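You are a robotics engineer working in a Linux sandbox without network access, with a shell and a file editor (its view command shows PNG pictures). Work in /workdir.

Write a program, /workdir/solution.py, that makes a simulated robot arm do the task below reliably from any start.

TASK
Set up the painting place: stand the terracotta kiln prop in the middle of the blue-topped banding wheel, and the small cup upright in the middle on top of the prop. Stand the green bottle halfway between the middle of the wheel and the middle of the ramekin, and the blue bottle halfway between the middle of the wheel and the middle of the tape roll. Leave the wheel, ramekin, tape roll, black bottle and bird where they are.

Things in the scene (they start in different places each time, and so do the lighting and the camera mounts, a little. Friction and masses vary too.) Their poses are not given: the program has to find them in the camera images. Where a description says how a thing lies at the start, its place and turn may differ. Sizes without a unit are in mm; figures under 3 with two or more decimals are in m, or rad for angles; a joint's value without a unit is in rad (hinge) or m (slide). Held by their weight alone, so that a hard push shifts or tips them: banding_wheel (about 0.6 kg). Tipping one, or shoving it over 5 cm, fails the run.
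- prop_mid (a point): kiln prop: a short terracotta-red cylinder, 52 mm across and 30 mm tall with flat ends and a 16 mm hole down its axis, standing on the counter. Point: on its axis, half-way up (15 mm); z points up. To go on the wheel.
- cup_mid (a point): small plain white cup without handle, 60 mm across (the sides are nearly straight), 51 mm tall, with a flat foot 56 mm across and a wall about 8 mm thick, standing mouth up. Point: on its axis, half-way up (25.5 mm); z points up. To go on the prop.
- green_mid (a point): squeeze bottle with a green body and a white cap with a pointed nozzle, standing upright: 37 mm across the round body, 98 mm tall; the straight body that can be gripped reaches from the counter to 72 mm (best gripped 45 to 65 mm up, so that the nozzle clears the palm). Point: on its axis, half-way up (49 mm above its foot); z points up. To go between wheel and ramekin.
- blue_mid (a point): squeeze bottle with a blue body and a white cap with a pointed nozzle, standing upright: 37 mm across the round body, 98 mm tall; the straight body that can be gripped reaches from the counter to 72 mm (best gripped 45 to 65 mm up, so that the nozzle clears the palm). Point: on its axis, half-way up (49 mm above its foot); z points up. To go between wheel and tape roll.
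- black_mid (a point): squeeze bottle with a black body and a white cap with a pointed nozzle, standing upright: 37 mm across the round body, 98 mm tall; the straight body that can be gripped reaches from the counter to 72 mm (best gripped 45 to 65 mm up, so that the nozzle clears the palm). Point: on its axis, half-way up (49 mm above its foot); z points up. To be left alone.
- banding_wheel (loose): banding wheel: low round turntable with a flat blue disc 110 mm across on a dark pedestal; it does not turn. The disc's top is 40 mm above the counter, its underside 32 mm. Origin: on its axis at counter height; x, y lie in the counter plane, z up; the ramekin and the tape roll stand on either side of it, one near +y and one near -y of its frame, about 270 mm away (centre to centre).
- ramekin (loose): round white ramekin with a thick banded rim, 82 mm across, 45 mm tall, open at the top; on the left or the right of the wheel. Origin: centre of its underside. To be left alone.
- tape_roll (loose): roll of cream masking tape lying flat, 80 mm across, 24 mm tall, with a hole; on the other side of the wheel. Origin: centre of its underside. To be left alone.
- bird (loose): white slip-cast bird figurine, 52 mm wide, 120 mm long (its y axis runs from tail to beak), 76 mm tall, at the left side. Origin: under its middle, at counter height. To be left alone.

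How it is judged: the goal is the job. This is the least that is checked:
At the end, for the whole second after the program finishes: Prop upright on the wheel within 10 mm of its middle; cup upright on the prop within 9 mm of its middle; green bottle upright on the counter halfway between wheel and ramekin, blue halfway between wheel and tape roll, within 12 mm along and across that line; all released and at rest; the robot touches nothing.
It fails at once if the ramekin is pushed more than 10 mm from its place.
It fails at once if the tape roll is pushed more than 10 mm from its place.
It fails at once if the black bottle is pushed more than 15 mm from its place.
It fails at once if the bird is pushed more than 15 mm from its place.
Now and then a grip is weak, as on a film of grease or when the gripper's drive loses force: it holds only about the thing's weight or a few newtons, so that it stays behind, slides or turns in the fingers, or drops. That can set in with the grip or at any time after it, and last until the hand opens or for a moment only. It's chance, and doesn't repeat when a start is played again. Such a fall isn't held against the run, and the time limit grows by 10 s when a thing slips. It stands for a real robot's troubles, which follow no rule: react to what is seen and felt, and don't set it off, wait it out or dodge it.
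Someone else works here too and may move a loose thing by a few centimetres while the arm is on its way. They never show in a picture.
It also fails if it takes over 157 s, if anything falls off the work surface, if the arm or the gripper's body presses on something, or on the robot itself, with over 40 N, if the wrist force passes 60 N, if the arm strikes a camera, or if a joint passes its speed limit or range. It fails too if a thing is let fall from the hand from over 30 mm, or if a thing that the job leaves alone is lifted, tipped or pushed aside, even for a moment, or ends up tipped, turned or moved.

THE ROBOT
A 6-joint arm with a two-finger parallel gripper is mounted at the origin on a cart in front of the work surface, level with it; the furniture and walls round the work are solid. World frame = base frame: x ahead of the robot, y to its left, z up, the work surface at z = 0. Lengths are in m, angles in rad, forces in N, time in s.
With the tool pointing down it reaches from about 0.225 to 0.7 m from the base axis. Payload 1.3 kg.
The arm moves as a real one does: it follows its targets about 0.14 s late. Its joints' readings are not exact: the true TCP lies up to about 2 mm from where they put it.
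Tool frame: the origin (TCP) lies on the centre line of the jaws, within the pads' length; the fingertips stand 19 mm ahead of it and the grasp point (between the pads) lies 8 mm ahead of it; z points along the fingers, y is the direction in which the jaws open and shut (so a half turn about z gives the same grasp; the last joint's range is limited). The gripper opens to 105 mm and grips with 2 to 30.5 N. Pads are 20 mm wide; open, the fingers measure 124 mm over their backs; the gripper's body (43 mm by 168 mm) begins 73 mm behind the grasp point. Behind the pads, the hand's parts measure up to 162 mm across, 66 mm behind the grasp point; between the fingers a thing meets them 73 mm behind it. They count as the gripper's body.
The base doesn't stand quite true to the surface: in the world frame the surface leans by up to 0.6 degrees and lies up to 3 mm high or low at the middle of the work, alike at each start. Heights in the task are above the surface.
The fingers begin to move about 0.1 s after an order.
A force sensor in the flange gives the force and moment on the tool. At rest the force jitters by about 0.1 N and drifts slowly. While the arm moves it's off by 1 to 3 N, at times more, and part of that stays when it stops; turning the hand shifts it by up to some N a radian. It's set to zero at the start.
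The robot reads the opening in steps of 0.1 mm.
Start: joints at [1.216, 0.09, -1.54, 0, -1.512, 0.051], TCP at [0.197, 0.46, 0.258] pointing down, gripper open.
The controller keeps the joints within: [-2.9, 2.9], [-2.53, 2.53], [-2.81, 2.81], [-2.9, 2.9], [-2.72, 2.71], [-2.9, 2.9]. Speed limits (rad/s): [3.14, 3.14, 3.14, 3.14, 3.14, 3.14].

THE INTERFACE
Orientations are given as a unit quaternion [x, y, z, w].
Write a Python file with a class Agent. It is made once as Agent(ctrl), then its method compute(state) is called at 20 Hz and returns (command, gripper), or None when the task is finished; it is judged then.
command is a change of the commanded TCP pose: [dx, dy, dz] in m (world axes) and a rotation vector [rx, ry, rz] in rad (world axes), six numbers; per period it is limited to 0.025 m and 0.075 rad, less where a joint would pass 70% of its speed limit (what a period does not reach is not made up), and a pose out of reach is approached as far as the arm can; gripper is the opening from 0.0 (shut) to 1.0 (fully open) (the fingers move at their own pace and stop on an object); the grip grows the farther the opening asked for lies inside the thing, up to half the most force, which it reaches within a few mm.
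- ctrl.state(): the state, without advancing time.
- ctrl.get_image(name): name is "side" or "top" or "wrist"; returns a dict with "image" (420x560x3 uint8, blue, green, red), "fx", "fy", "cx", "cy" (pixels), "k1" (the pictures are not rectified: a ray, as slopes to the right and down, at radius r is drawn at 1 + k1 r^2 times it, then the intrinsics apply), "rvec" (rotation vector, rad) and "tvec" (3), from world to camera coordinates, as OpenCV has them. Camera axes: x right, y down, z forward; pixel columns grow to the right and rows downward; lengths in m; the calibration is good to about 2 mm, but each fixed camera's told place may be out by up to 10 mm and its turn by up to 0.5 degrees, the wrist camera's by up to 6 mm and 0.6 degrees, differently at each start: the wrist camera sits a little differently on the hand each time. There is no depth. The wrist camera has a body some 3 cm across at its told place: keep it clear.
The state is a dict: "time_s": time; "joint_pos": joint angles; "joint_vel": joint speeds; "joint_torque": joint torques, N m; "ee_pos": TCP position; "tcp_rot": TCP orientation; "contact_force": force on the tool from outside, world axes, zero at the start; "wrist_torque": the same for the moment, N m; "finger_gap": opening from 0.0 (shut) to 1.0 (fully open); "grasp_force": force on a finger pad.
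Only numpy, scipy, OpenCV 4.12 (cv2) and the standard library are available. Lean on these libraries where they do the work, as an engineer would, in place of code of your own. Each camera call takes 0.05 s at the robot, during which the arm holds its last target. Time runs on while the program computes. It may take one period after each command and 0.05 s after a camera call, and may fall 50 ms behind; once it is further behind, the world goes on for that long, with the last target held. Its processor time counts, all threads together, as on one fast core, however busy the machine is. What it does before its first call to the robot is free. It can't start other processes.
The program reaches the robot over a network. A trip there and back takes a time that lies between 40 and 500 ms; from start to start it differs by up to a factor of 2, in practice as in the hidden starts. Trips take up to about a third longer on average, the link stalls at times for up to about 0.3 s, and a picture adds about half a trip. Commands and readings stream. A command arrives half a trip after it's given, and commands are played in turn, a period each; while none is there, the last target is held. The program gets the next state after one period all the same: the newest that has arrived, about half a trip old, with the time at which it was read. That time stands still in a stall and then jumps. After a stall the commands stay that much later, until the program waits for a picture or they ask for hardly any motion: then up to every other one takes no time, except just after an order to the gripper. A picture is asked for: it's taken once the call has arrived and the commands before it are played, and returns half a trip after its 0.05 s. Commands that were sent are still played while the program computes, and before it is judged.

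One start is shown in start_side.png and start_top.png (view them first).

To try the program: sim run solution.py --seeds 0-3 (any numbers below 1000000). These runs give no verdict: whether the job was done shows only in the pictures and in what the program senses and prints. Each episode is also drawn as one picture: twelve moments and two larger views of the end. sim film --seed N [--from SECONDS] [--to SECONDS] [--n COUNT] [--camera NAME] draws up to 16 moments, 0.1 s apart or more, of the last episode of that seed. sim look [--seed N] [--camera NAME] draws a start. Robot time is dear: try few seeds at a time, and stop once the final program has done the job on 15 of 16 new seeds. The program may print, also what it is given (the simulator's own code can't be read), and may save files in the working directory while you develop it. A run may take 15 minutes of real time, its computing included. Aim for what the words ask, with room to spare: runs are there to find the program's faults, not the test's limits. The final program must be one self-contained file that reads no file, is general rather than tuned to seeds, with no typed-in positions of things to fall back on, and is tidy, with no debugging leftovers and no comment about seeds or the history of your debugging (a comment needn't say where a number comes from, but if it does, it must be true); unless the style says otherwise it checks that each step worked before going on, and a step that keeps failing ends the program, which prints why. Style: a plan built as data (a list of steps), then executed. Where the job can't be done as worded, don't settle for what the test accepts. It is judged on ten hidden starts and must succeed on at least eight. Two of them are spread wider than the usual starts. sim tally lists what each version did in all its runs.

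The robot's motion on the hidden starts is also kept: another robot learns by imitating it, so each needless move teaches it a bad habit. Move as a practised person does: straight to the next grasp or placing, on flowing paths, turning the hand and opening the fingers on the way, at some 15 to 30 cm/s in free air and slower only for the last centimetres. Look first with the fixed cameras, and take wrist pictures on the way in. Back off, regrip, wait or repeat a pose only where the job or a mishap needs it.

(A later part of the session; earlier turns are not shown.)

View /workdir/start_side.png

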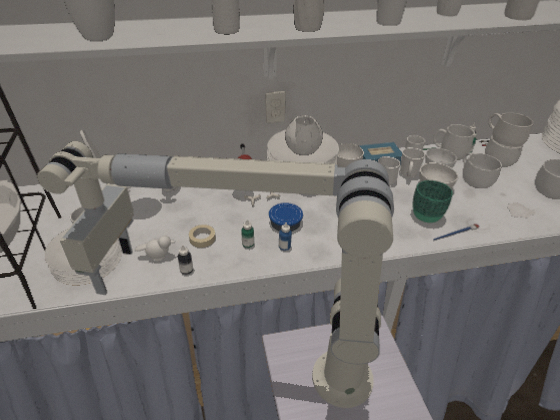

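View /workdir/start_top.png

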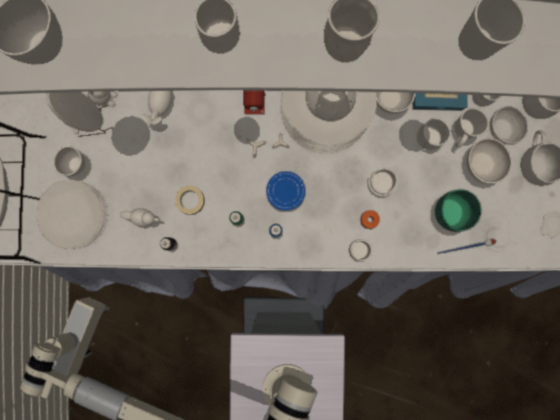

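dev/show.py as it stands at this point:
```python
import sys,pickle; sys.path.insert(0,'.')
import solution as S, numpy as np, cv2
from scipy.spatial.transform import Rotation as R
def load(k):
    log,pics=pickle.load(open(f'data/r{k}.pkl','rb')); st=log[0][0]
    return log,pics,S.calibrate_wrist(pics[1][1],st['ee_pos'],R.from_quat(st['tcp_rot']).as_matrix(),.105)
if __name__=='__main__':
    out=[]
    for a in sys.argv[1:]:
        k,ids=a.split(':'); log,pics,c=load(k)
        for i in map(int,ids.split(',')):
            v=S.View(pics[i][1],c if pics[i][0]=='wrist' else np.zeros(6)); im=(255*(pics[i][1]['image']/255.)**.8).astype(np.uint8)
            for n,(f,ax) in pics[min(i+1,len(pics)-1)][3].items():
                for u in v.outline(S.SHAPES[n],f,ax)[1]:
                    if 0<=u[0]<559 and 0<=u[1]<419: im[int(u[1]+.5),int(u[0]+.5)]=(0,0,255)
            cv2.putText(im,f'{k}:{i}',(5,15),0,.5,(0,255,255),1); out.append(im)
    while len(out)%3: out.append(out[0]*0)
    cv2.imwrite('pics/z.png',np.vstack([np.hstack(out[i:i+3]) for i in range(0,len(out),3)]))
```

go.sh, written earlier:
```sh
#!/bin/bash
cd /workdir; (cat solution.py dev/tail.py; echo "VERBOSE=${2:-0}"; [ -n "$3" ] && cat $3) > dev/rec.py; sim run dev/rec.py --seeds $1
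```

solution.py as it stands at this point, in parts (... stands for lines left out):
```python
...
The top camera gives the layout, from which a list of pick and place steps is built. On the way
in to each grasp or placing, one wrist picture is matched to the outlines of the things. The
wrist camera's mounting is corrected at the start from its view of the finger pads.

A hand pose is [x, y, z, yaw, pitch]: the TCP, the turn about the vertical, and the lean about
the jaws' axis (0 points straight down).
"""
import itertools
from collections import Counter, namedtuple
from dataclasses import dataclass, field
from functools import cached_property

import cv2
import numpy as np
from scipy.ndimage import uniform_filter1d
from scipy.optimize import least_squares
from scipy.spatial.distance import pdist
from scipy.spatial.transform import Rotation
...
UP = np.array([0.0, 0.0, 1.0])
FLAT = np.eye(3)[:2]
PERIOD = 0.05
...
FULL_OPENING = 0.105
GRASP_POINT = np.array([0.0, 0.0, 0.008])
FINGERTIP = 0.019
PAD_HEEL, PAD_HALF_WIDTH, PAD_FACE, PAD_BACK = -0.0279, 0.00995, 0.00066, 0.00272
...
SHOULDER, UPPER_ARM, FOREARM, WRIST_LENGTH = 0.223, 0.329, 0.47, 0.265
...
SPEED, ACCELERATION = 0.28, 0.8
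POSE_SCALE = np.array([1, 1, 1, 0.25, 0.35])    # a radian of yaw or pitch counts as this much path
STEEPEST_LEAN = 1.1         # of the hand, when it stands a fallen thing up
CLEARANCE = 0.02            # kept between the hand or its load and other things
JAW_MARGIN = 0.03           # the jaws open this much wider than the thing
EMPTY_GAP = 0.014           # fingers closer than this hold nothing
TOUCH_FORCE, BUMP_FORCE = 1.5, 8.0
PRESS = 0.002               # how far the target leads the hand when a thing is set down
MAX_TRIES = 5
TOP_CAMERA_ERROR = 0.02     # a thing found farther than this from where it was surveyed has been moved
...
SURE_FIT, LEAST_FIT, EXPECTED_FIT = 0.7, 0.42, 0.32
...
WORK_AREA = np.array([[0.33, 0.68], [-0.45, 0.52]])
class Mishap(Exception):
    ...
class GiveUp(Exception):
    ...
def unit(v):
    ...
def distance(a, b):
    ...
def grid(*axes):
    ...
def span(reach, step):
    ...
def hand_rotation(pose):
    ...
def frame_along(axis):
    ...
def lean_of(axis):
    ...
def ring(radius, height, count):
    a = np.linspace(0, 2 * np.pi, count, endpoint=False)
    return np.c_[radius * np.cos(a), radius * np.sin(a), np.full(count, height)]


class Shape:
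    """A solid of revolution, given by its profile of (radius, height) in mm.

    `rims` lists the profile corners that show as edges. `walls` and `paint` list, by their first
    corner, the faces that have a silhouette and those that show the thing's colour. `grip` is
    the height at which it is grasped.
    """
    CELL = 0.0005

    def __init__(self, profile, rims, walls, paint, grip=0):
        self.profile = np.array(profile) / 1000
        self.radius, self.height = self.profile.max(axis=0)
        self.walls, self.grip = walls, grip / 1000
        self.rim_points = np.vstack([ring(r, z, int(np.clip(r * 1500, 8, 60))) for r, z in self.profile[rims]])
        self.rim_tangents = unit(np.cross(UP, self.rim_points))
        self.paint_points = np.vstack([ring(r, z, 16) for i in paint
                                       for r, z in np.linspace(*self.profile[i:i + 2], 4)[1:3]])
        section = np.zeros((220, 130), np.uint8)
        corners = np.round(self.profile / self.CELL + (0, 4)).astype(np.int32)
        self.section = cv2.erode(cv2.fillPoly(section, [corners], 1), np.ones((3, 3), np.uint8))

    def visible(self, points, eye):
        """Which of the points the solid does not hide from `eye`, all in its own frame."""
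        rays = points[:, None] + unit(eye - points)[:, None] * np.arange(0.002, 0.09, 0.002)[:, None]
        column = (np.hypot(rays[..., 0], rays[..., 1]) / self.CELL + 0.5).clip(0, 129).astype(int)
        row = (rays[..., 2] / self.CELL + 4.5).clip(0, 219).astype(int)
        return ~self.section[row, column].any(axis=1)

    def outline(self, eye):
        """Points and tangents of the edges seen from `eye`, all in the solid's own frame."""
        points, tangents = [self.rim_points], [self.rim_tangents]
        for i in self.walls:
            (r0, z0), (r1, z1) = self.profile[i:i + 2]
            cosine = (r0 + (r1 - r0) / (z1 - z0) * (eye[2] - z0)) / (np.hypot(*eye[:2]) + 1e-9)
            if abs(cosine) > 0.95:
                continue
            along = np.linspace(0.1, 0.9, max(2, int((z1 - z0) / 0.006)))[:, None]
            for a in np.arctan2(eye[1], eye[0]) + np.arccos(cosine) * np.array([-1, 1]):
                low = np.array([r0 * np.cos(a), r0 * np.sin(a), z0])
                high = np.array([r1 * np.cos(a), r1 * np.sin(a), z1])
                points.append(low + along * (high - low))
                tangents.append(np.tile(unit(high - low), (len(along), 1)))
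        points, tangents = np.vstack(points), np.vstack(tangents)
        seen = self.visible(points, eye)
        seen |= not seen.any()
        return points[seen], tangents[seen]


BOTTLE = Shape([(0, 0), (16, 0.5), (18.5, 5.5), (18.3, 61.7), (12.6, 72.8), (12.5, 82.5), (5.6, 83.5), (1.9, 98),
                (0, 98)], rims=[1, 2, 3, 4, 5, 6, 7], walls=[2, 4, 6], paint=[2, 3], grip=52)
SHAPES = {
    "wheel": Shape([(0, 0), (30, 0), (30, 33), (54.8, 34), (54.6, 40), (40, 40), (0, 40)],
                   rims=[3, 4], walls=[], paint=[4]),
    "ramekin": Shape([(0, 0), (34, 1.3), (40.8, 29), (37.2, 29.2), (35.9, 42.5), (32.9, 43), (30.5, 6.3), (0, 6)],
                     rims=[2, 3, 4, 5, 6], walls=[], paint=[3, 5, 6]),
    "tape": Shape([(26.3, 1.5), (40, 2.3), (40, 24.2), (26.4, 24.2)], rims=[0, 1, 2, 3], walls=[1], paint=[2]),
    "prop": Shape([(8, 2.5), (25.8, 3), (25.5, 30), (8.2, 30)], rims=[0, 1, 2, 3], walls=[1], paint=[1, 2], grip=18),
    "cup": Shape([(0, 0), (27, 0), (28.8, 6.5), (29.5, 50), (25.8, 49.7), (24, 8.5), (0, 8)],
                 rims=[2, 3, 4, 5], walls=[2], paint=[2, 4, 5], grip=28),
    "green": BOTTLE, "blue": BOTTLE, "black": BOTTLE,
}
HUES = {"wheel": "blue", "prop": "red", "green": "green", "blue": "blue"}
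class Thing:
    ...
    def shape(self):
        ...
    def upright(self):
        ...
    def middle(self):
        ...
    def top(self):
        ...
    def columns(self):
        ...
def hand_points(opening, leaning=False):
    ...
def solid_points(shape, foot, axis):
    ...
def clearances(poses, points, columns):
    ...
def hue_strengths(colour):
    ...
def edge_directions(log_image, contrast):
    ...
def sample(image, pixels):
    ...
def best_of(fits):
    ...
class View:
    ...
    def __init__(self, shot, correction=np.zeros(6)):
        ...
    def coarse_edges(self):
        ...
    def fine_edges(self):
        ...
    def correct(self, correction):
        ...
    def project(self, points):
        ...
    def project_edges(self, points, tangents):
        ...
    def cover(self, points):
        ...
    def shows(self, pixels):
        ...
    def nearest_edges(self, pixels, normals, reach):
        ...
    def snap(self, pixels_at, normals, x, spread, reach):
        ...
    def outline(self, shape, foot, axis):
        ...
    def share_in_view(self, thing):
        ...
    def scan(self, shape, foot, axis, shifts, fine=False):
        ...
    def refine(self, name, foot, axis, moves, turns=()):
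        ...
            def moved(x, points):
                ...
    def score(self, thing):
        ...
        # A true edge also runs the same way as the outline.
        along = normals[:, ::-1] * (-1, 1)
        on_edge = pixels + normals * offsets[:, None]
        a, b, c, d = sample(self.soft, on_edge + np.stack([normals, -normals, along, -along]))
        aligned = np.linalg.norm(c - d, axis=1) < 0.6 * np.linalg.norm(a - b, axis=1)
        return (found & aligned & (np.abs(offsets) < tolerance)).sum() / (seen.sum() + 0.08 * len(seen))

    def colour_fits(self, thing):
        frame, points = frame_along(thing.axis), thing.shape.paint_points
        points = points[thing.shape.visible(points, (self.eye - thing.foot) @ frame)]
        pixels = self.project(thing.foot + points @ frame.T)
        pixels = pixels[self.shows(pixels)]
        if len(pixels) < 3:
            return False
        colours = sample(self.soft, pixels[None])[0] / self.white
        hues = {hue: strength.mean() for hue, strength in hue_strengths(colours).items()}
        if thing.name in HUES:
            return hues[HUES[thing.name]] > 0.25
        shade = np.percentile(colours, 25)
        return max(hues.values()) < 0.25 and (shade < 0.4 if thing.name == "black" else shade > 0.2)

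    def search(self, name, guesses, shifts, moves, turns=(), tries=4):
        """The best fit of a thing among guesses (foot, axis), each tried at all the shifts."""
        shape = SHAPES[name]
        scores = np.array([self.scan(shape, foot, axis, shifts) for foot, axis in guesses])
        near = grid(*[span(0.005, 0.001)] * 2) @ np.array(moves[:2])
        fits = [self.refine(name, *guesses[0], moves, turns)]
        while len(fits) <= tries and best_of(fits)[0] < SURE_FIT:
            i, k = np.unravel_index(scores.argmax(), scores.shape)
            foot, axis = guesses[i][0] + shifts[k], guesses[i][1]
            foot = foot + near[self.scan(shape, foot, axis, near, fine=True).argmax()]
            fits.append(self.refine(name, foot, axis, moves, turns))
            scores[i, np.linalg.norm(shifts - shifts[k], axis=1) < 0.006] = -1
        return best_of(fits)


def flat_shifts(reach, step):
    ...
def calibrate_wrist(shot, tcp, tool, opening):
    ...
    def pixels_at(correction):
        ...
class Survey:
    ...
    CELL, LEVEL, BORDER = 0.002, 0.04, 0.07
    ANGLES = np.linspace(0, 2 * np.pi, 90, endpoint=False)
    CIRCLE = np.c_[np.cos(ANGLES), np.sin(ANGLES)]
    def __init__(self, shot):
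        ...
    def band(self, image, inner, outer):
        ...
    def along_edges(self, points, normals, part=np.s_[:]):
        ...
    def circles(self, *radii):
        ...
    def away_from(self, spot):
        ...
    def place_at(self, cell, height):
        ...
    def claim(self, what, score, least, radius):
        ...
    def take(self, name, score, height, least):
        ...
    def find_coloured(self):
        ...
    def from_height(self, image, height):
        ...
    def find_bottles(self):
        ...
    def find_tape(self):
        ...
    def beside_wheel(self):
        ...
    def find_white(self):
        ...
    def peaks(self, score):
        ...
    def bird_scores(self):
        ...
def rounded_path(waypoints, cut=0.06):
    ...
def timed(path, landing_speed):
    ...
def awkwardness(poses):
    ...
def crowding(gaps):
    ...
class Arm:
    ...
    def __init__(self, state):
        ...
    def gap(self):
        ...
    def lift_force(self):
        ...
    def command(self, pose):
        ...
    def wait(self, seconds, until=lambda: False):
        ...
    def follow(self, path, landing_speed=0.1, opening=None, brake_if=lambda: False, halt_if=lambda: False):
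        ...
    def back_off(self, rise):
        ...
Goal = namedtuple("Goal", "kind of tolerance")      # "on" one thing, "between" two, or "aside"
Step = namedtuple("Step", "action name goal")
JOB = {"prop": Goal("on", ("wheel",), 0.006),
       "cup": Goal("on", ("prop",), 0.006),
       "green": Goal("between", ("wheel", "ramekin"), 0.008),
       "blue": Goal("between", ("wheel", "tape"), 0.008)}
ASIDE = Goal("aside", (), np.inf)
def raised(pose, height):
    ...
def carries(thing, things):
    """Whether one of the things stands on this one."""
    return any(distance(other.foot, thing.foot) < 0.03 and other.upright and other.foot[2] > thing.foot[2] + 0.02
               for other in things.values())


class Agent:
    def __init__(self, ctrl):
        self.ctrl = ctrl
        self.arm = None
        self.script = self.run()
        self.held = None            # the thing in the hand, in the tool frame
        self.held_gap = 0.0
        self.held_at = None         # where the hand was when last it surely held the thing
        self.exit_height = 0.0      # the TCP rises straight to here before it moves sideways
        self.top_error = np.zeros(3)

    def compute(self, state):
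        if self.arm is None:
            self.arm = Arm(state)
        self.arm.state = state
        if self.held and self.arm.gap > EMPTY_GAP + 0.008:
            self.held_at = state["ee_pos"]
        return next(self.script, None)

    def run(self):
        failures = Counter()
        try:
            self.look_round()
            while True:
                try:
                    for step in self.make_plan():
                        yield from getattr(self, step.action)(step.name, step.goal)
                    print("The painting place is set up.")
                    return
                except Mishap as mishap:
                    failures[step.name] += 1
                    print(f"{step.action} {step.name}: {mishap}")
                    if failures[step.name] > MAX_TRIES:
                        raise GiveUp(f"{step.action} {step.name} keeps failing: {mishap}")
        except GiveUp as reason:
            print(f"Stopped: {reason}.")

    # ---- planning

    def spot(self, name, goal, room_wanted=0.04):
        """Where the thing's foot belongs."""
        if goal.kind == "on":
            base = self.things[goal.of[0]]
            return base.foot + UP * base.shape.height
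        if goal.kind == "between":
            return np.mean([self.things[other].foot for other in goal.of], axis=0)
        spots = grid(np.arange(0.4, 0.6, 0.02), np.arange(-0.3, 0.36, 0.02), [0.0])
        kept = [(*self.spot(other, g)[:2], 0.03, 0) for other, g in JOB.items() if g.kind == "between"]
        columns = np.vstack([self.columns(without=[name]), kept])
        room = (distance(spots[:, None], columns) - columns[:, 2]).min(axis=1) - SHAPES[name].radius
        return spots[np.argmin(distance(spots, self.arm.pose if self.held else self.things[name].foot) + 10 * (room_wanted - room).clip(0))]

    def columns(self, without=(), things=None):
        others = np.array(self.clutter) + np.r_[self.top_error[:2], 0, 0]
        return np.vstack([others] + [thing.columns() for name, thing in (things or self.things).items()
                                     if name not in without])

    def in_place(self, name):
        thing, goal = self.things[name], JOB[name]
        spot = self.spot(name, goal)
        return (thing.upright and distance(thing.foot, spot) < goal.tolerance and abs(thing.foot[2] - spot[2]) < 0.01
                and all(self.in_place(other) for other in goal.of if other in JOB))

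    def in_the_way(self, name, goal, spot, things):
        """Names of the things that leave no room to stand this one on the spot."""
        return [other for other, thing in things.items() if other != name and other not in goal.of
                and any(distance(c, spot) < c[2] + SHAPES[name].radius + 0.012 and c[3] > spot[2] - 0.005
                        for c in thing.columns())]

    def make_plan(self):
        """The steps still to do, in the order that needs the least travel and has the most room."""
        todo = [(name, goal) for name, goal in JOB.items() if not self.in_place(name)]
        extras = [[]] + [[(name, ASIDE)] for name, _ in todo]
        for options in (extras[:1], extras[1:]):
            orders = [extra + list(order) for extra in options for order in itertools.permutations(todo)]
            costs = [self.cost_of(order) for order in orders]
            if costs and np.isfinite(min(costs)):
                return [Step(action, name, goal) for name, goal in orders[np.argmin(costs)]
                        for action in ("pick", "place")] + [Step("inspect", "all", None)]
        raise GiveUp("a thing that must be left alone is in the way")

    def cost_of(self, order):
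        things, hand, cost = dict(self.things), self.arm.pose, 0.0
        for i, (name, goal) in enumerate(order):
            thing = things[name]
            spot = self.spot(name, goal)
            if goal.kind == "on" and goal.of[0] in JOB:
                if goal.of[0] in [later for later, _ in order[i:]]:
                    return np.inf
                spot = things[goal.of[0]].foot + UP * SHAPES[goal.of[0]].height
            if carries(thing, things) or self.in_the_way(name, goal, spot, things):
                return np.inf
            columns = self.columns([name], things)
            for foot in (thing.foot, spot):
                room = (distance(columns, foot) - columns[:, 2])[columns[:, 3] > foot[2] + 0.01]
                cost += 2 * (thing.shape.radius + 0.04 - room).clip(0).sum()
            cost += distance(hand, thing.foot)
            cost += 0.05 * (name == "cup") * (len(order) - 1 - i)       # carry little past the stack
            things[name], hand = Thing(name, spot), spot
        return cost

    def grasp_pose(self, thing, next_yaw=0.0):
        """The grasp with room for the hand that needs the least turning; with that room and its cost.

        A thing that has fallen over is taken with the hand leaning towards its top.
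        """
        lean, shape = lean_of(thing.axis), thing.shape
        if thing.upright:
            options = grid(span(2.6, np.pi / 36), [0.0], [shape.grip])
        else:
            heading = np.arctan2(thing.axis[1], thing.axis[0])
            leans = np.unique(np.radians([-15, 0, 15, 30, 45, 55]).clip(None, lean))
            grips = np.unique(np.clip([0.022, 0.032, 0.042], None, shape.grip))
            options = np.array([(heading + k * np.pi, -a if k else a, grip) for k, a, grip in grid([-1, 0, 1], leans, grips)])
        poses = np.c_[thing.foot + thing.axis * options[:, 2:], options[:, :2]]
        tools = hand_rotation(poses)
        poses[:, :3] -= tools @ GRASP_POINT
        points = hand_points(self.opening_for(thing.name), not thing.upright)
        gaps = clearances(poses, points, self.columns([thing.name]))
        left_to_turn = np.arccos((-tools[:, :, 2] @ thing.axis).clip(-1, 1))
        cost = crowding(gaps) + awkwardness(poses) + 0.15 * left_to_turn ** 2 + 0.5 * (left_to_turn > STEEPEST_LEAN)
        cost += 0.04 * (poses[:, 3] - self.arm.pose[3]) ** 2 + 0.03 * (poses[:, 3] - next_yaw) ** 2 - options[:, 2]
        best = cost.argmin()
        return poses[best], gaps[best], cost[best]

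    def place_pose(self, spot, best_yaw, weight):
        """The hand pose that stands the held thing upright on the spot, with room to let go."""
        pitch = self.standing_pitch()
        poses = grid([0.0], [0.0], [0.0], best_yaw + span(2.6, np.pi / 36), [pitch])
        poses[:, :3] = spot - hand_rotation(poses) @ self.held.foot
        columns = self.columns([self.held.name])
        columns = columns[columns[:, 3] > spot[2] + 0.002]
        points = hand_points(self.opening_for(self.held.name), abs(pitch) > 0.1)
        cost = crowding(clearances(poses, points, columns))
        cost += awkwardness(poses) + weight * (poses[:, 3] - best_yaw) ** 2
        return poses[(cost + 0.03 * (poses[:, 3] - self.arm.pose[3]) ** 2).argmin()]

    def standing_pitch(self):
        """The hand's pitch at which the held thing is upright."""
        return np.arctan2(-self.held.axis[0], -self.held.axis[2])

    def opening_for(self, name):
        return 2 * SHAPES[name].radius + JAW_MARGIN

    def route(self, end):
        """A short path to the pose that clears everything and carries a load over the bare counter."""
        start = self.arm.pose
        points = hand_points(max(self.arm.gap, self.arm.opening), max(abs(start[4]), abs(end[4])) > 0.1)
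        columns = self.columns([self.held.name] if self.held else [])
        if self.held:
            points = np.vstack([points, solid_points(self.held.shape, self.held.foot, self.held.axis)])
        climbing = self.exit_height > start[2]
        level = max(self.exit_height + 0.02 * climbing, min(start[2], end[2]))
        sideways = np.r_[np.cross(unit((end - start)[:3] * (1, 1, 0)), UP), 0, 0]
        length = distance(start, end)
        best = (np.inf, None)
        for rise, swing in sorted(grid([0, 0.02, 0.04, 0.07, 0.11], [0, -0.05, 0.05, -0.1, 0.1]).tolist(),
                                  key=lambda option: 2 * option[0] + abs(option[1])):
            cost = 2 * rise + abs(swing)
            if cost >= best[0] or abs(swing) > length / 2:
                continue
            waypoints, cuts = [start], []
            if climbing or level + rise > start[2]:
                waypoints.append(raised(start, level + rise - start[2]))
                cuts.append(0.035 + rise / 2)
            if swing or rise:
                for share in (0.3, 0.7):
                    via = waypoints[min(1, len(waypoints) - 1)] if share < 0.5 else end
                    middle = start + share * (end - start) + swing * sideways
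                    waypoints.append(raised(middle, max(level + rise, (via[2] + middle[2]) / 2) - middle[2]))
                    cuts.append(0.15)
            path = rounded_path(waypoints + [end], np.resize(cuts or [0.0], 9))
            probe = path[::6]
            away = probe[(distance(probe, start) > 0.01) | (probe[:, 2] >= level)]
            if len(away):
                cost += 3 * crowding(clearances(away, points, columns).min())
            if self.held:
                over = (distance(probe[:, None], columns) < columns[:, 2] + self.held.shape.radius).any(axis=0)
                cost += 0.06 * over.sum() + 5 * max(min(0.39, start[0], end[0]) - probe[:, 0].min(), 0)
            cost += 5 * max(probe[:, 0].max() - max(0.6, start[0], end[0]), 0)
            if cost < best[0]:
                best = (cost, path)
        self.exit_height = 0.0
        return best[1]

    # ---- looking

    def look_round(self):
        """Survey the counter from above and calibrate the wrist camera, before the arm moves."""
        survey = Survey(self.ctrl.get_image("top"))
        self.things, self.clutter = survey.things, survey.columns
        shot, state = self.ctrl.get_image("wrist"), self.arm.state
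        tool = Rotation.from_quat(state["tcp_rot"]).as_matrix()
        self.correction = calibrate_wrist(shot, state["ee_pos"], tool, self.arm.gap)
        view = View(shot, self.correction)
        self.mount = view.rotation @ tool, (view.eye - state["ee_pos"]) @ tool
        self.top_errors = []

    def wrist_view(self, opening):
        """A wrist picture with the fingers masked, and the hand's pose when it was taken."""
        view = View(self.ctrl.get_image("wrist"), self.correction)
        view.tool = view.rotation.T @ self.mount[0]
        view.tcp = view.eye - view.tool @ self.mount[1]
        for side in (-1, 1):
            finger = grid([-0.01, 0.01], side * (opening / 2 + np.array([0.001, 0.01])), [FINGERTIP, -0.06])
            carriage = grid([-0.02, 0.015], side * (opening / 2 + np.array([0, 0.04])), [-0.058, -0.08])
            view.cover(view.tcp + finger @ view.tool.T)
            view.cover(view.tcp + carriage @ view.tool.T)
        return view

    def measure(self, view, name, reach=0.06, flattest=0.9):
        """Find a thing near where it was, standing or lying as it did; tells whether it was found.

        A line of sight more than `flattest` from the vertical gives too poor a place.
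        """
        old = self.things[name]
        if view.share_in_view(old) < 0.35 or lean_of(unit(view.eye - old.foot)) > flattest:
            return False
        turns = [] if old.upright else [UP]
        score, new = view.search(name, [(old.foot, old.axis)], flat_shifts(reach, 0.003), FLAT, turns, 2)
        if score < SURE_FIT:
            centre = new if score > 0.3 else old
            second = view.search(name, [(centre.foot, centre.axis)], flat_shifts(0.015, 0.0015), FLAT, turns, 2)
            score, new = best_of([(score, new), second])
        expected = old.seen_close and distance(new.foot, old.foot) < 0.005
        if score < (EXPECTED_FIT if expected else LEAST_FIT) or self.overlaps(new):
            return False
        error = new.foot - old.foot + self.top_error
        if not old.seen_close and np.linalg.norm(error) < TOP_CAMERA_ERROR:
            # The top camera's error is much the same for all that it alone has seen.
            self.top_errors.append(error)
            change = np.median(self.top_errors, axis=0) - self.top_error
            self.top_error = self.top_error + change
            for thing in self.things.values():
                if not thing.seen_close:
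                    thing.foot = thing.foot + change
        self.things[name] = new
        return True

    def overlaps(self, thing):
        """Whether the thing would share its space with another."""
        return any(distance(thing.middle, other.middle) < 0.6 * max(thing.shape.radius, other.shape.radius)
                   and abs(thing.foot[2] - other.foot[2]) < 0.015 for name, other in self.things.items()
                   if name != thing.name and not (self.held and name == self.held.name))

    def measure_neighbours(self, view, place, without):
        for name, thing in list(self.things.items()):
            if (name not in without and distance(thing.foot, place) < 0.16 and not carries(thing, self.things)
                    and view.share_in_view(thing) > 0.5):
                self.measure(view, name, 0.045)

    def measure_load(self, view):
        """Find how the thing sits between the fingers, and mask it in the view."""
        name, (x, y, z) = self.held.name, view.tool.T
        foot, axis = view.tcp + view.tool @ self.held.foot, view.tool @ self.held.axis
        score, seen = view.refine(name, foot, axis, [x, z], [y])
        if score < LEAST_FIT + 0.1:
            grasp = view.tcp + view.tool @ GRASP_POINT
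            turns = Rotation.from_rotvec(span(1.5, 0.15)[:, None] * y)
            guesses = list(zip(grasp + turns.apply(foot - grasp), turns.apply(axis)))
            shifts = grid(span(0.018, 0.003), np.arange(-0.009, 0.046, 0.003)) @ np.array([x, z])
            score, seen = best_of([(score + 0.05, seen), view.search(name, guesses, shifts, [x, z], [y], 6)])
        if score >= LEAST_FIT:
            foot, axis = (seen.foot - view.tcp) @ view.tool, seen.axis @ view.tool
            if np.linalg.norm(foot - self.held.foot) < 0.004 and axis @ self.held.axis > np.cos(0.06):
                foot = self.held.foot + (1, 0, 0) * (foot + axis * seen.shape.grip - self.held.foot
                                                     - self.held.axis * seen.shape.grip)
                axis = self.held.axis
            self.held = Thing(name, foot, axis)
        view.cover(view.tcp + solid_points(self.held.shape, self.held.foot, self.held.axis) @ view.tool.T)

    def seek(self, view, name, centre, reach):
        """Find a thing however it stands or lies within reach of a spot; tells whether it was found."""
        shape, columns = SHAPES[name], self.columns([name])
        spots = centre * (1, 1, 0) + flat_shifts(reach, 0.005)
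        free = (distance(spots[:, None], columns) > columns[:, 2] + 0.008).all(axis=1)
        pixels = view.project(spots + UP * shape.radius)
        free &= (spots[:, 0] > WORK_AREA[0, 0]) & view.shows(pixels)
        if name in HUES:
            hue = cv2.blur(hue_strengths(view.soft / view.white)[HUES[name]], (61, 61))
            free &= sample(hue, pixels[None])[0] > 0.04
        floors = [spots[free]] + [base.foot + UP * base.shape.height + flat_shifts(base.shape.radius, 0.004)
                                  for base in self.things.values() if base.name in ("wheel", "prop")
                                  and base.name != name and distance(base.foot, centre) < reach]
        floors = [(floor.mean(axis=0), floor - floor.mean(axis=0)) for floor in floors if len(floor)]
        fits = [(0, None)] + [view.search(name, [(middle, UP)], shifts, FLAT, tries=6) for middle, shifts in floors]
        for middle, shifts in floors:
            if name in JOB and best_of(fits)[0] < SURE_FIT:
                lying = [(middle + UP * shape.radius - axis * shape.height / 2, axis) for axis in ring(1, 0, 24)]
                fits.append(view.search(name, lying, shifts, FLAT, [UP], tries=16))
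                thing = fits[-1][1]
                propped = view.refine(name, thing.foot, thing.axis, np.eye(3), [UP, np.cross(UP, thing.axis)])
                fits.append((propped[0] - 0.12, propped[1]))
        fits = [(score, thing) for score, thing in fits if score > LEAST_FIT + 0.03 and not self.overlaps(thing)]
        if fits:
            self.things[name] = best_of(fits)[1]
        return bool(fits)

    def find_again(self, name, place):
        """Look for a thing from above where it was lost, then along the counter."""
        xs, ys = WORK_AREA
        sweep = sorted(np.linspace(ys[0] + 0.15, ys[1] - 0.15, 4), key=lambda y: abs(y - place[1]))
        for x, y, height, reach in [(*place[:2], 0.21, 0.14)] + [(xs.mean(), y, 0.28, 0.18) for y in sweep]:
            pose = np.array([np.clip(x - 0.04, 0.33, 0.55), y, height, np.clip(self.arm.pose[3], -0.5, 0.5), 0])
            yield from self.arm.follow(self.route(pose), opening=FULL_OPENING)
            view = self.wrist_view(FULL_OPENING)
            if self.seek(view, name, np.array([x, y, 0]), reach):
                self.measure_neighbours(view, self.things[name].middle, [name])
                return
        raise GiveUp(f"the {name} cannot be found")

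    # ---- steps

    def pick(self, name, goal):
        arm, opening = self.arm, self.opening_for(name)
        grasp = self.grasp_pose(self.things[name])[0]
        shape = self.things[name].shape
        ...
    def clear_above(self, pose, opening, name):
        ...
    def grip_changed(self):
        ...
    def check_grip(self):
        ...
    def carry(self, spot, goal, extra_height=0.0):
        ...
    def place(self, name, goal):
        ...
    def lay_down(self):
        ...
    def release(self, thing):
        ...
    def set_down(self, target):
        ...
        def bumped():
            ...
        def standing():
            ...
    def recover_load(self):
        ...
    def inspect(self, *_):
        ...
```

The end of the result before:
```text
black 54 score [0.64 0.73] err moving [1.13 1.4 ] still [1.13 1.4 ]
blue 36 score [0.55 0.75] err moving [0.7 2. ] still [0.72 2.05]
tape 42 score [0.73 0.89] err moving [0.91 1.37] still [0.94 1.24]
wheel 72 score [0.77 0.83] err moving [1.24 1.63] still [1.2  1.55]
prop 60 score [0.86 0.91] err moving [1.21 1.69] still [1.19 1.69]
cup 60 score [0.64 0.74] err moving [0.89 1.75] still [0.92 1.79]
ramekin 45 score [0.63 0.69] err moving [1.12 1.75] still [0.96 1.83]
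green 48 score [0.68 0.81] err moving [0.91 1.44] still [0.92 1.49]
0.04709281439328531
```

```bash
cd /workdir; cat > dev/t_seek.py <<'E'
import sys,pickle,time; sys.path.insert(0,'.'); sys.path.insert(0,'dev')
import solution as S, numpy as np
from show import load
from scipy.spatial.transform import Rotation as R
np.set_printoptions(precision=3,suppress=True)
k,i,n=sys.argv[1],int(sys.argv[2]),sys.argv[3]
log,pics,c=load(k); st=log[0][0]; tool=R.from_quat(st['tcp_rot']).as_matrix()
class C:
    def get_image(s,n): return pics[i][1]
a=S.Agent(C()); a.correction=c; v=S.View(pics[1][1],c); a.mount=v.rotation@tool,(v.eye-st['ee_pos'])@tool
a.things={m:S.Thing(m,*t) for m,t in pics[i][3].items()}; a.clutter=S.Survey(pics[0][1]).columns
v=a.wrist_view(.105); o=S.View.refine
def r(*x,**k):
    f=o(*x,**k); print(round(f[0],2),f[1].middle,f[1].axis); return f
if len(sys.argv)>4: S.View.refine=r
print(v.tcp); t=time.time(); print(a.seek(v,n,v.tcp+(.04,0,0),.14),a.things[n],time.time()-t)
E
python3 dev/t_seek.py 48861 3 blue v | sort -r | head -8
cp dev/inj.py dev/i2.py; echo "WHO=('cup',);DELAY=20" >> dev/i2.py; dev/go.sh 8-10 0 dev/i2.py | sed 's/(forces smoothed.*limit)//'
cp dev/inj.py dev/i3.py; echo "WHO=('prop',);DELAY=24" >> dev/i3.py; dev/go.sh 11-12 0 dev/i3.py | sed 's/(forces smoothed.*limit)//'
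```

```text
[0.459 0.191 0.209]
False Thing(name='blue', foot=array([0.491, 0.378, 0.   ]), axis=array([0., 0., 1.]), seen_close=False) 0.38886260986328125
0.43 [0.422 0.24  0.016] [ 0.677  0.736 -0.027]
0.42 [0.423 0.239 0.018] [0.688 0.726 0.   ]
0.32 [0.421 0.24  0.018] [0.646 0.763 0.   ]
0.27 [0.406 0.22  0.018] [-0.572 -0.821  0.   ]
0.24 [0.405 0.221 0.018] [-0.519 -0.855  0.   ]
0.18 [0.418 0.213 0.049] [0. 0. 1.]
seed 8: ran (32.5 s, 0.42 s of it while the program computed)
  peaks : {'wrist_N': 5.45, 'joint_speed': 0.25}; upsets: ['kiln_prop was moved 16 mm at 9.8 s']
  printed:
      8.3    see blue True 0.49 [0.8 3.  0. ] pic 4
     10.5    see prop True 0.87 [ 9.  12.5  0. ] pic 5
     27.6 INJECT cup
    The painting place is set up.
    log 75591 cpu [0.86, 0.26, 0.21]
    final {'prop': [1.2, 0.6, 0.0], 'cup': [1.2, -2.2, 0.0], 'green': [0.5, -1.4, 0.0], 'blue': [-0.0, -0.5, 0.0]}
seed 9: ran (31.49 s, 0.33 s of it while the program computed)
  peaks : {'wrist_N': 5.3, 'joint_speed': 0.29}; upsets: ['kiln_prop was moved 22 mm at 6.6 s']
  printed:
     10.2    see prop True 0.91 [-20.7 -12.3   0. ] pic 5
     26.1 INJECT cup
    The painting place is set up.
    log 7631 cpu [0.85]
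    final {'prop': [1.4, 0.4, 0.0], 'cup': [2.3, -1.3, 0.0], 'green': [1.4, -1.1, 0.0], 'blue': [0.1, -1.8, 0.0]}
seed 10: ran (43.72 s, 4.3 s of it while the program computed)
  peaks : {'wrist_N': 4.44, 'joint_speed': 0.3}
  printed:
     18.3    see ramekin True 0.69 [  1.3 -15.2   0. ] pic 9
     21.9    see cup True 0.77 [ 0.2 -5.7  0. ] pic 11
     24.4 INJECT cup
     26.0    seek cup False [ 382.6 -321.5    0. ] [  0.   0. 100.] 0.0 pic 12
     27.6    seek cup False [ 382.6 -321.5    0. ] [  0.   0. 100.] 0.07 pic 13
     29.9    seek cup True [525.4 146.5   8.2] [-97.7  16.7  13.2] 0.63 pic 14
    place cup: it slipped from the fingers
     31.9    see cup False 0.03 [0. 0. 0.] pic 15
     33.5    seek cup False [525.4 146.5   8.2] [-97.7  16.7  13.2] 0.0 pic 16
     34.8    seek cup False [525.4 146.5   8.2] [-97.7  16.7  13.2] 0.41 pic 17
     36.8    seek cup False [525.4 146.5   8.2] [-97.7  16.7  13.2] 0.0 pic 18
     39.5    seek cup False [525.4 146.5   8.2] [-97.7  16.7  13.2] 0.0 pic 19
     41.8    seek cup False [525.4 146.5   8.2] [-97.7  16.7  13.2] 0.0 pic 20
    Stopped: the cup cannot be found.
    log 52290 cpu [0.81, 0.24, 1.31, 1.67, 0.96, 0.66, 0.93, 0.89, 1.58, 0.75]
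    final {'prop': [1.4, -0.8, 0.0], 'cup': [-60.6, 172.4, -61.8], 'green': [1.3, -0.2, 0.0], 'blue': [0.2, -0.5, 0.0]}
seed 8 drawn, picture: /workdir/pics/film_36_8.png
seed 9 drawn, picture: /workdir/pics/film_36_9.png
seed 10 drawn, picture: /workdir/pics/film_36_10.png
3 run
seed 11: ran (37.05 s, 0.68 s of it while the program computed)
  peaks : {'wrist_N': 6.77, 'joint_speed': 0.27}
  printed:
     12.8 INJECT prop
     14.5    seek prop True [612.3 -92.    0. ] [  0.   0. 100.] 0.91 pic 6
    place prop: it slipped from the fingers
     15.8    see prop True 0.54 [1.5 1.8 0. ] pic 7
     26.0    see cup True 0.55 [2.  0.3 0. ] pic 12
     31.9    see ramekin True 0.68 [5.9 7.3 0. ] pic 14
    The painting place is set up.
    log 56185 cpu [0.82]
    final {'prop': [2.2, 2.1, 0.0], 'cup': [2.0, -1.8, 0.0], 'green': [1.2, -2.4, 0.0], 'blue': [1.6, -1.5, 0.0]}
seed 12: ran (33.07 s, 0.34 s of it while the program computed)
  peaks : {'wrist_N': 7.22, 'joint_speed': 0.27}
  printed:
      5.8 INJECT prop
     20.1    see ramekin True 0.71 [ 4.6 -9.2  0. ] pic 9
     24.0    see cup True 0.73 [-1.8 -8.6  0. ] pic 11
    The painting place is set up.
    log 87723 cpu [0.81]
    final {'prop': [1.0, 0.3, 0.0], 'cup': [1.8, -0.6, 0.0], 'green': [-1.7, 0.6, 0.0], 'blue': [2.0, -0.5, 0.0]}
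seed 11 drawn, picture: /workdir/pics/film_38_11.png
seed 12 drawn, picture: /workdir/pics/film_38_12.png
2 run
```

```bash
cd /workdir; python3 dev/show.py 52290:12,13,14,15,16,18; sim film --seed 10 --from 24.3 --to 27.3 --n 12 --camera top
```

View /workdir/pics/z.png

```text
picture: /workdir/pics/part_2_10.png
```

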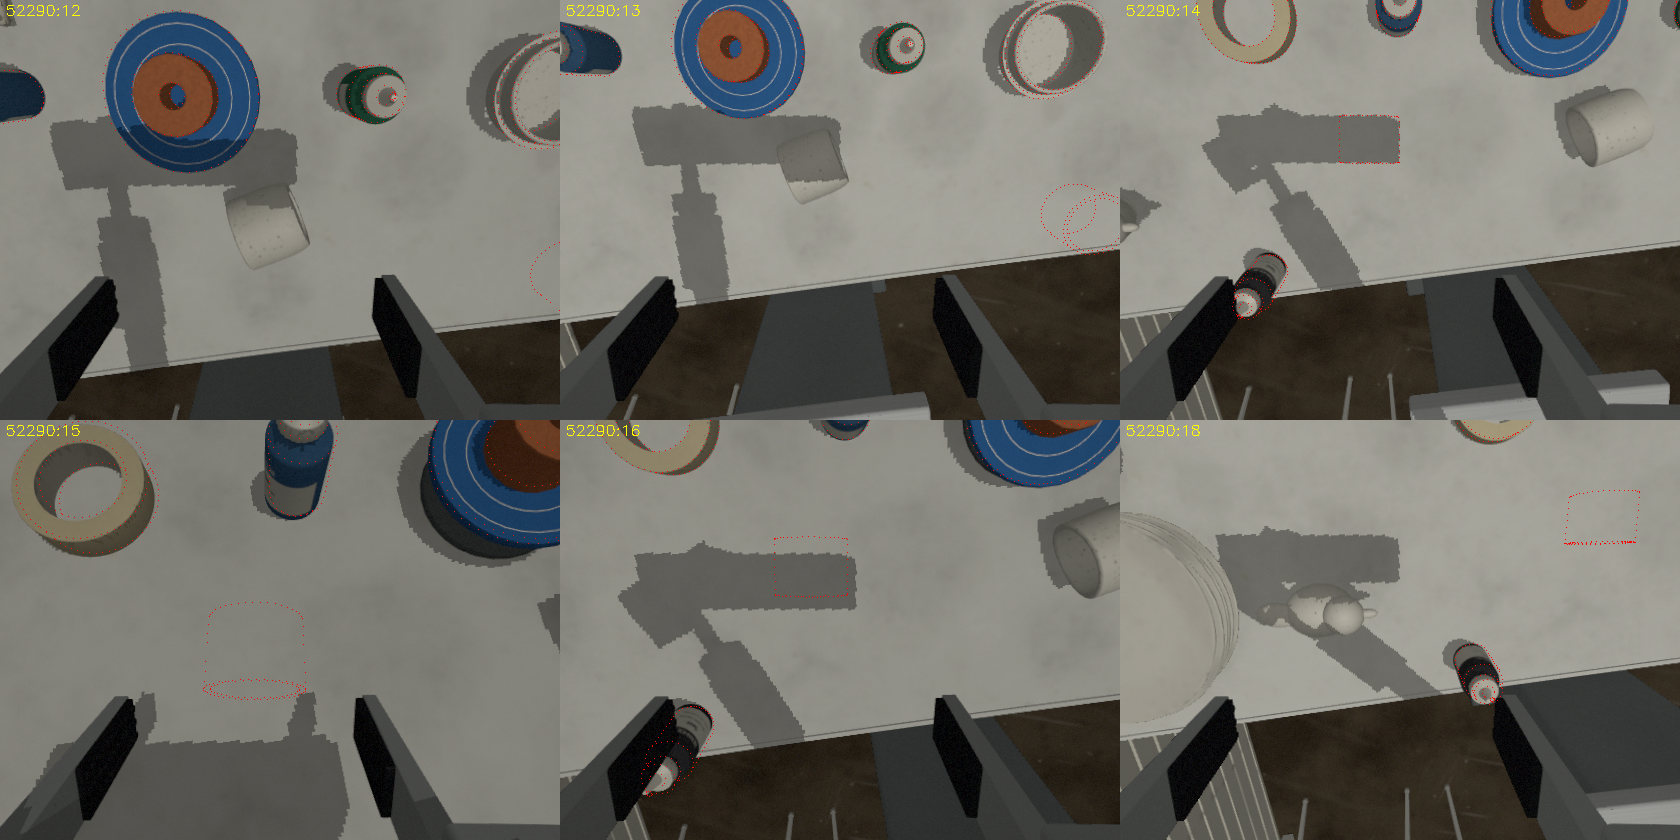

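```bash
cd /workdir; python3 - <<'E'
s=open('solution.py').read()
def rep(a,b):
    global s
    assert s.count(a)==1,a
    s=s.replace(a,b)
def between(a,b,new):
    global s
    i=s.index(a); j=s.index(b,i); s=s[:i]+new+s[j:]
between("    `rims` lists","        section = np.zeros",'''    `rims` lists the profile corners that show as edges from above, `side_rims` those that do from
    the side. `walls`, `paint` and `white` list, by their first corner, the faces that have a
    silhouette, that show the thing's colour, and that do not. `grip` is the height of the grasp.
    """
    CELL = 0.0005

    def __init__(self, profile, rims, paint, walls=(), side_rims=None, white=(), grip=0):
        self.profile = np.array(profile) / 1000
        self.radius, self.height = self.profile.max(axis=0)
        self.walls, self.grip = walls, grip / 1000
        self.rims, self.side_rims = (
            np.vstack([ring(r, z, int(np.clip(r * 1500, 8, 60))) for r, z in self.profile[corners]])
            for corners in (rims, side_rims or rims))
        self.paint, self.white = (
            np.reshape([ring(r, z, 16) for i in faces for r, z in np.linspace(*self.profile[i:i + 2], 4)[1:3]], (-1, 3))
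            for faces in (paint, white))
''')
rep("        points, tangents = [self.rim_points], [self.rim_tangents]\n","        rims = self.rims if lean_of(unit(eye)) < 0.9 else self.side_rims\n        points, tangents = [rims], [unit(np.cross(UP, rims))]\n")
rep("rims=[1, 2, 3, 4, 5, 6, 7], walls=[2, 4, 6], paint=[2, 3], grip=52)","rims=[2, 3, 4, 5, 6, 7], side_rims=[1, 4, 5, 6], walls=[2, 3, 4, 6],\n               paint=[2, 3], white=[4, 5], grip=52)")
rep("(0, 0), (27, 0), (28.8, 6.5)","(0, 0), (25.5, 0.3), (28.8, 6.5)")
rep("rims=[2, 3, 4, 5], walls=[2], paint","rims=[2, 3, 4, 5], side_rims=[1, 3, 4], walls=[2], paint")
s=s.replace(" walls=[],","")
between("    def colour_fits","    def search",'''    def colours_at(self, thing, points):
        """White-balanced colours of those of the thing's own points that can be seen."""
        frame = frame_along(thing.axis)
        points = points[thing.shape.visible(points, (self.eye - thing.foot) @ frame)]
        pixels = self.project(thing.foot + points @ frame.T).round().astype(int).clip(0, np.subtract(self.open.shape, 1)[::-1])
        columns, rows = pixels.T
        return self.soft[rows, columns][self.open[rows, columns] > 0] / self.white

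    def colour_fits(self, thing):
        paint, white = self.colours_at(thing, thing.shape.paint), self.colours_at(thing, thing.shape.white)
        if len(paint) < 3 or len(white) and max(h.mean() for h in hue_strengths(white).values()) > 0.35:
            return False
        hues = {hue: strength.mean() for hue, strength in hue_strengths(paint).items()}
        if thing.name in HUES:
            return hues[HUES[thing.name]] > 0.25
        shade = np.percentile(paint, 25)
        return max(hues.values()) < 0.25 and (shade < 0.4 if thing.name == "black" else shade > 0.2)

''')
between("    def seek(","    # ---- steps",'''    def candidates(self, view, name, centre, reach):
        """Fits of a thing within reach of a spot: standing or lying, on the counter or on the stack."""
        shape, shifts, fits = SHAPES[name], flat_shifts(0.04, 0.004), []
        others = [thing for thing in self.things.values() if thing.name != name]

        def search(floors):
            fits.append(view.search(name, [(floor, UP) for floor in floors], shifts, FLAT, tries=6))
            if name in JOB and best_of(fits)[0] < SURE_FIT:
                lying = [(floor + UP * shape.radius - axis * shape.height / 2, axis)
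                         for floor in floors for axis in ring(1, 0, 24)]
                fits.extend(view.fits(name, lying, shifts, FLAT, [UP], tries=25))

        for base in others:
            if base.name in ("wheel", "prop") and name in JOB and distance(base.foot, centre) < reach:
                search([base.foot + UP * base.shape.height])
        fits = [(score, thing) for score, thing in fits if any(carries(base, {name: thing}) for base in others)]
        counter = copy.copy(view)
        view, view.open = counter, view.open
        view.open = view.open.copy()
        for thing in others:
            view.cover(solid_points(thing.shape, thing.foot, thing.axis))
        tiles = centre * (1, 1, 0) + flat_shifts(reach - 0.04, 0.08)
        pixels = view.project(tiles[:, None] + shifts + UP * shape.radius)
        likely = view.shows(pixels) & ((tiles[:, None] + shifts)[..., 0] > WORK_AREA[0, 0])
        if name in HUES:
            likely &= sample(hue_strengths(view.soft / view.white)[HUES[name]], pixels) > 0.5
        if (likely.sum(axis=1) > 2).any():
            search(tiles[likely.sum(axis=1) > 2])
        return [(score, thing) for score, thing in fits if score > EXPECTED_FIT and not self.overlaps(thing)]

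    def find_again(self, name, place):
        """Look for a thing from above where it was lost, then along the counter.

        A doubtful match counts only if a second view agrees: the hand's shadow moves with the hand.
        """
        xs, ys = WORK_AREA
        sweep = sorted(np.linspace(ys[0] + 0.15, ys[1] - 0.15, 4), key=lambda y: abs(y - place[1]))
        for x, y, height, reach in [(*place[:2], 0.21, 0.12)] + [(xs.mean(), y, 0.28, 0.16) for y in sweep]:
            pose = np.array([np.clip(x - 0.04, 0.33, 0.55), y, height, np.clip(self.arm.pose[3], -0.5, 0.5), 0])
            yield from self.arm.follow(self.route(pose), opening=FULL_OPENING)
            view = self.wrist_view(FULL_OPENING)
            fits = self.candidates(view, name, np.array([x, y, 0]), reach)
            if not fits:
                continue
            score, thing = best_of(fits)
            if score < 0.55 or not (thing.upright or name in HUES):
                # From a little to one side, a lying cup also shows which end is its mouth.
                aside = thing.middle + 0.09 * unit(thing.axis * (1, 1, 0) + (0, 0.01, 0))
                pose[:3] = np.clip(aside[0] - 0.08, 0.3, 0.55), aside[1], 0.2
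                yield from self.arm.follow(self.route(pose))
                first, view = view, self.wrist_view(FULL_OPENING)
                fits += self.candidates(view, name, thing.middle, 0.08)
                fits = [(min(score for score, _ in pair), best_of(pair)[1])
                        for pair in ([v.refit(thing) for v in (first, view)] for _, thing in fits)
                        if distance(pair[0][1].middle, pair[1][1].middle) < 0.01]
                score, thing = best_of(fits + [(0, None)])
            if score > EXPECTED_FIT:
                self.things[name] = thing
                self.measure_neighbours(view, thing.middle, [name])
                return
        raise GiveUp(f"the {name} cannot be found")

''')
rep('''        counter = copy.copy(view)
        view, view.open = counter, view.open
        view.open = view.open.copy()
''','''        view = copy.copy(view)
        view.open = view.open.copy()
''')
rep("import itertools\n","import copy\nimport itertools\n")
rep('''    def search(self, name, guesses, shifts, moves, turns=(), tries=4):
        """The best fit of a thing among guesses (foot, axis), each tried at all the shifts."""
''','''    def refit(self, thing):
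        return self.refine(thing.name, thing.foot, thing.axis, FLAT, [] if thing.upright else [UP])

    def search(self, *arguments, **options):
        return best_of(self.fits(*arguments, **options))

    def fits(self, name, guesses, shifts, moves, turns=(), tries=4):
        """The likeliest fits of a thing from guesses (foot, axis), each tried at all the shifts."""
''')
rep("axis=1) < 0.006] = -1\n        return best_of(fits)","axis=1) < 0.006] = -1\n        return fits")
rep('''    return any(distance(other.foot, thing.foot) < 0.03 and other.upright and other.foot[2] > thing.foot[2] + 0.02
               for other in things.values())''','''    return any(distance(other.middle, thing.middle) < thing.shape.radius and other.foot[2] > thing.top - 0.005
               for other in things.values())''')
open('solution.py','w').write(s)
s=open('dev/tail.py').read()
a=s.index("    def seek(");b=s.index("    def measure_load")
s=s[:a]+'''    def find_again(s,n,p):
        t=s.t(); yield from super().find_again(n,p); print(t,s.t(),'   found',n,s.things[n].foot*1000,s.things[n].axis*100,'pic',len(s.pics)-1)
'''+s[b:]
open('dev/tail.py','w').write(s)
s=open('dev/t_seek.py').read()
s=s[:s.index('print(v.tcp)')]+'''t=time.time(); F=a.candidates(v,n,v.tcp+(.04,0,0),.12); print(k,i,round(time.time()-t,2))
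for sc,th in sorted(F,key=lambda f:-f[0])[:7]: print('  ',round(sc,2),th.middle,th.axis)
'''
open('dev/t_seek.py','w').write(s)
E
export OMP_NUM_THREADS=1; python3 dev/t_seek.py 48861 3 blue; python3 dev/t_seek.py 64005 3 blue; for i in 12 13 14 17; do python3 dev/t_seek.py 52290 $i cup; done; python3 dev/t_meas.py | tail
```

```text
48861 3 0.34
   0.49 [0.423 0.239 0.018] [0.694 0.72  0.   ]
   0.34 [0.42  0.241 0.018] [0.611 0.791 0.   ]
   0.34 [0.405 0.221 0.018] [-0.851 -0.525  0.   ]
   0.34 [0.405 0.22  0.018] [-0.598 -0.802  0.   ]
64005 3 0.9
   0.76 [0.525 0.195 0.018] [ 0.177 -0.984  0.   ]
52290 12 1.11
   0.74 [ 0.478 -0.071  0.029] [-0.246  0.969  0.   ]
   0.62 [ 0.475 -0.071  0.029] [-0.239  0.971  0.   ]
   0.43 [ 0.475 -0.07   0.029] [ 0.231 -0.973  0.   ]
   0.33 [0.556 0.049 0.029] [-1.     0.006  0.   ]
52290 13 1.21
   0.67 [ 0.476 -0.071  0.029] [-0.252  0.968  0.   ]
   0.49 [ 0.476 -0.071  0.029] [ 0.258 -0.966  0.   ]
   0.45 [0.525 0.044 0.029] [ 0.994 -0.108  0.   ]
   0.43 [ 0.554 -0.051  0.029] [-0.977  0.212  0.   ]
   0.39 [ 0.552 -0.065  0.029] [-0.978  0.21   0.   ]
   0.38 [0.525 0.04  0.029] [-0.993  0.116  0.   ]
   0.37 [ 0.552 -0.056  0.029] [ 0.988 -0.156  0.   ]
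52290 14 0.83
   0.32 [0.551 0.162 0.029] [-0.989  0.149  0.   ]
52290 17 1.12
black 54 score [0.64 0.73] err moving [1.13 1.35] still [1.13 1.36]
blue 36 score [0.55 0.75] err moving [0.7 2. ] still [0.72 2.05]
tape 42 score [0.73 0.89] err moving [0.91 1.37] still [0.94 1.24]
wheel 72 score [0.77 0.83] err moving [1.24 1.63] still [1.2  1.55]
prop 60 score [0.86 0.91] err moving [1.21 1.69] still [1.19 1.69]
cup 60 score [0.64 0.74] err moving [0.89 1.75] still [0.92 1.79]
ramekin 45 score [0.63 0.69] err moving [1.12 1.75] still [0.96 1.83]
green 48 score [0.68 0.81] err moving [0.92 1.47] still [0.9  1.52]
0.04250253969064749
```

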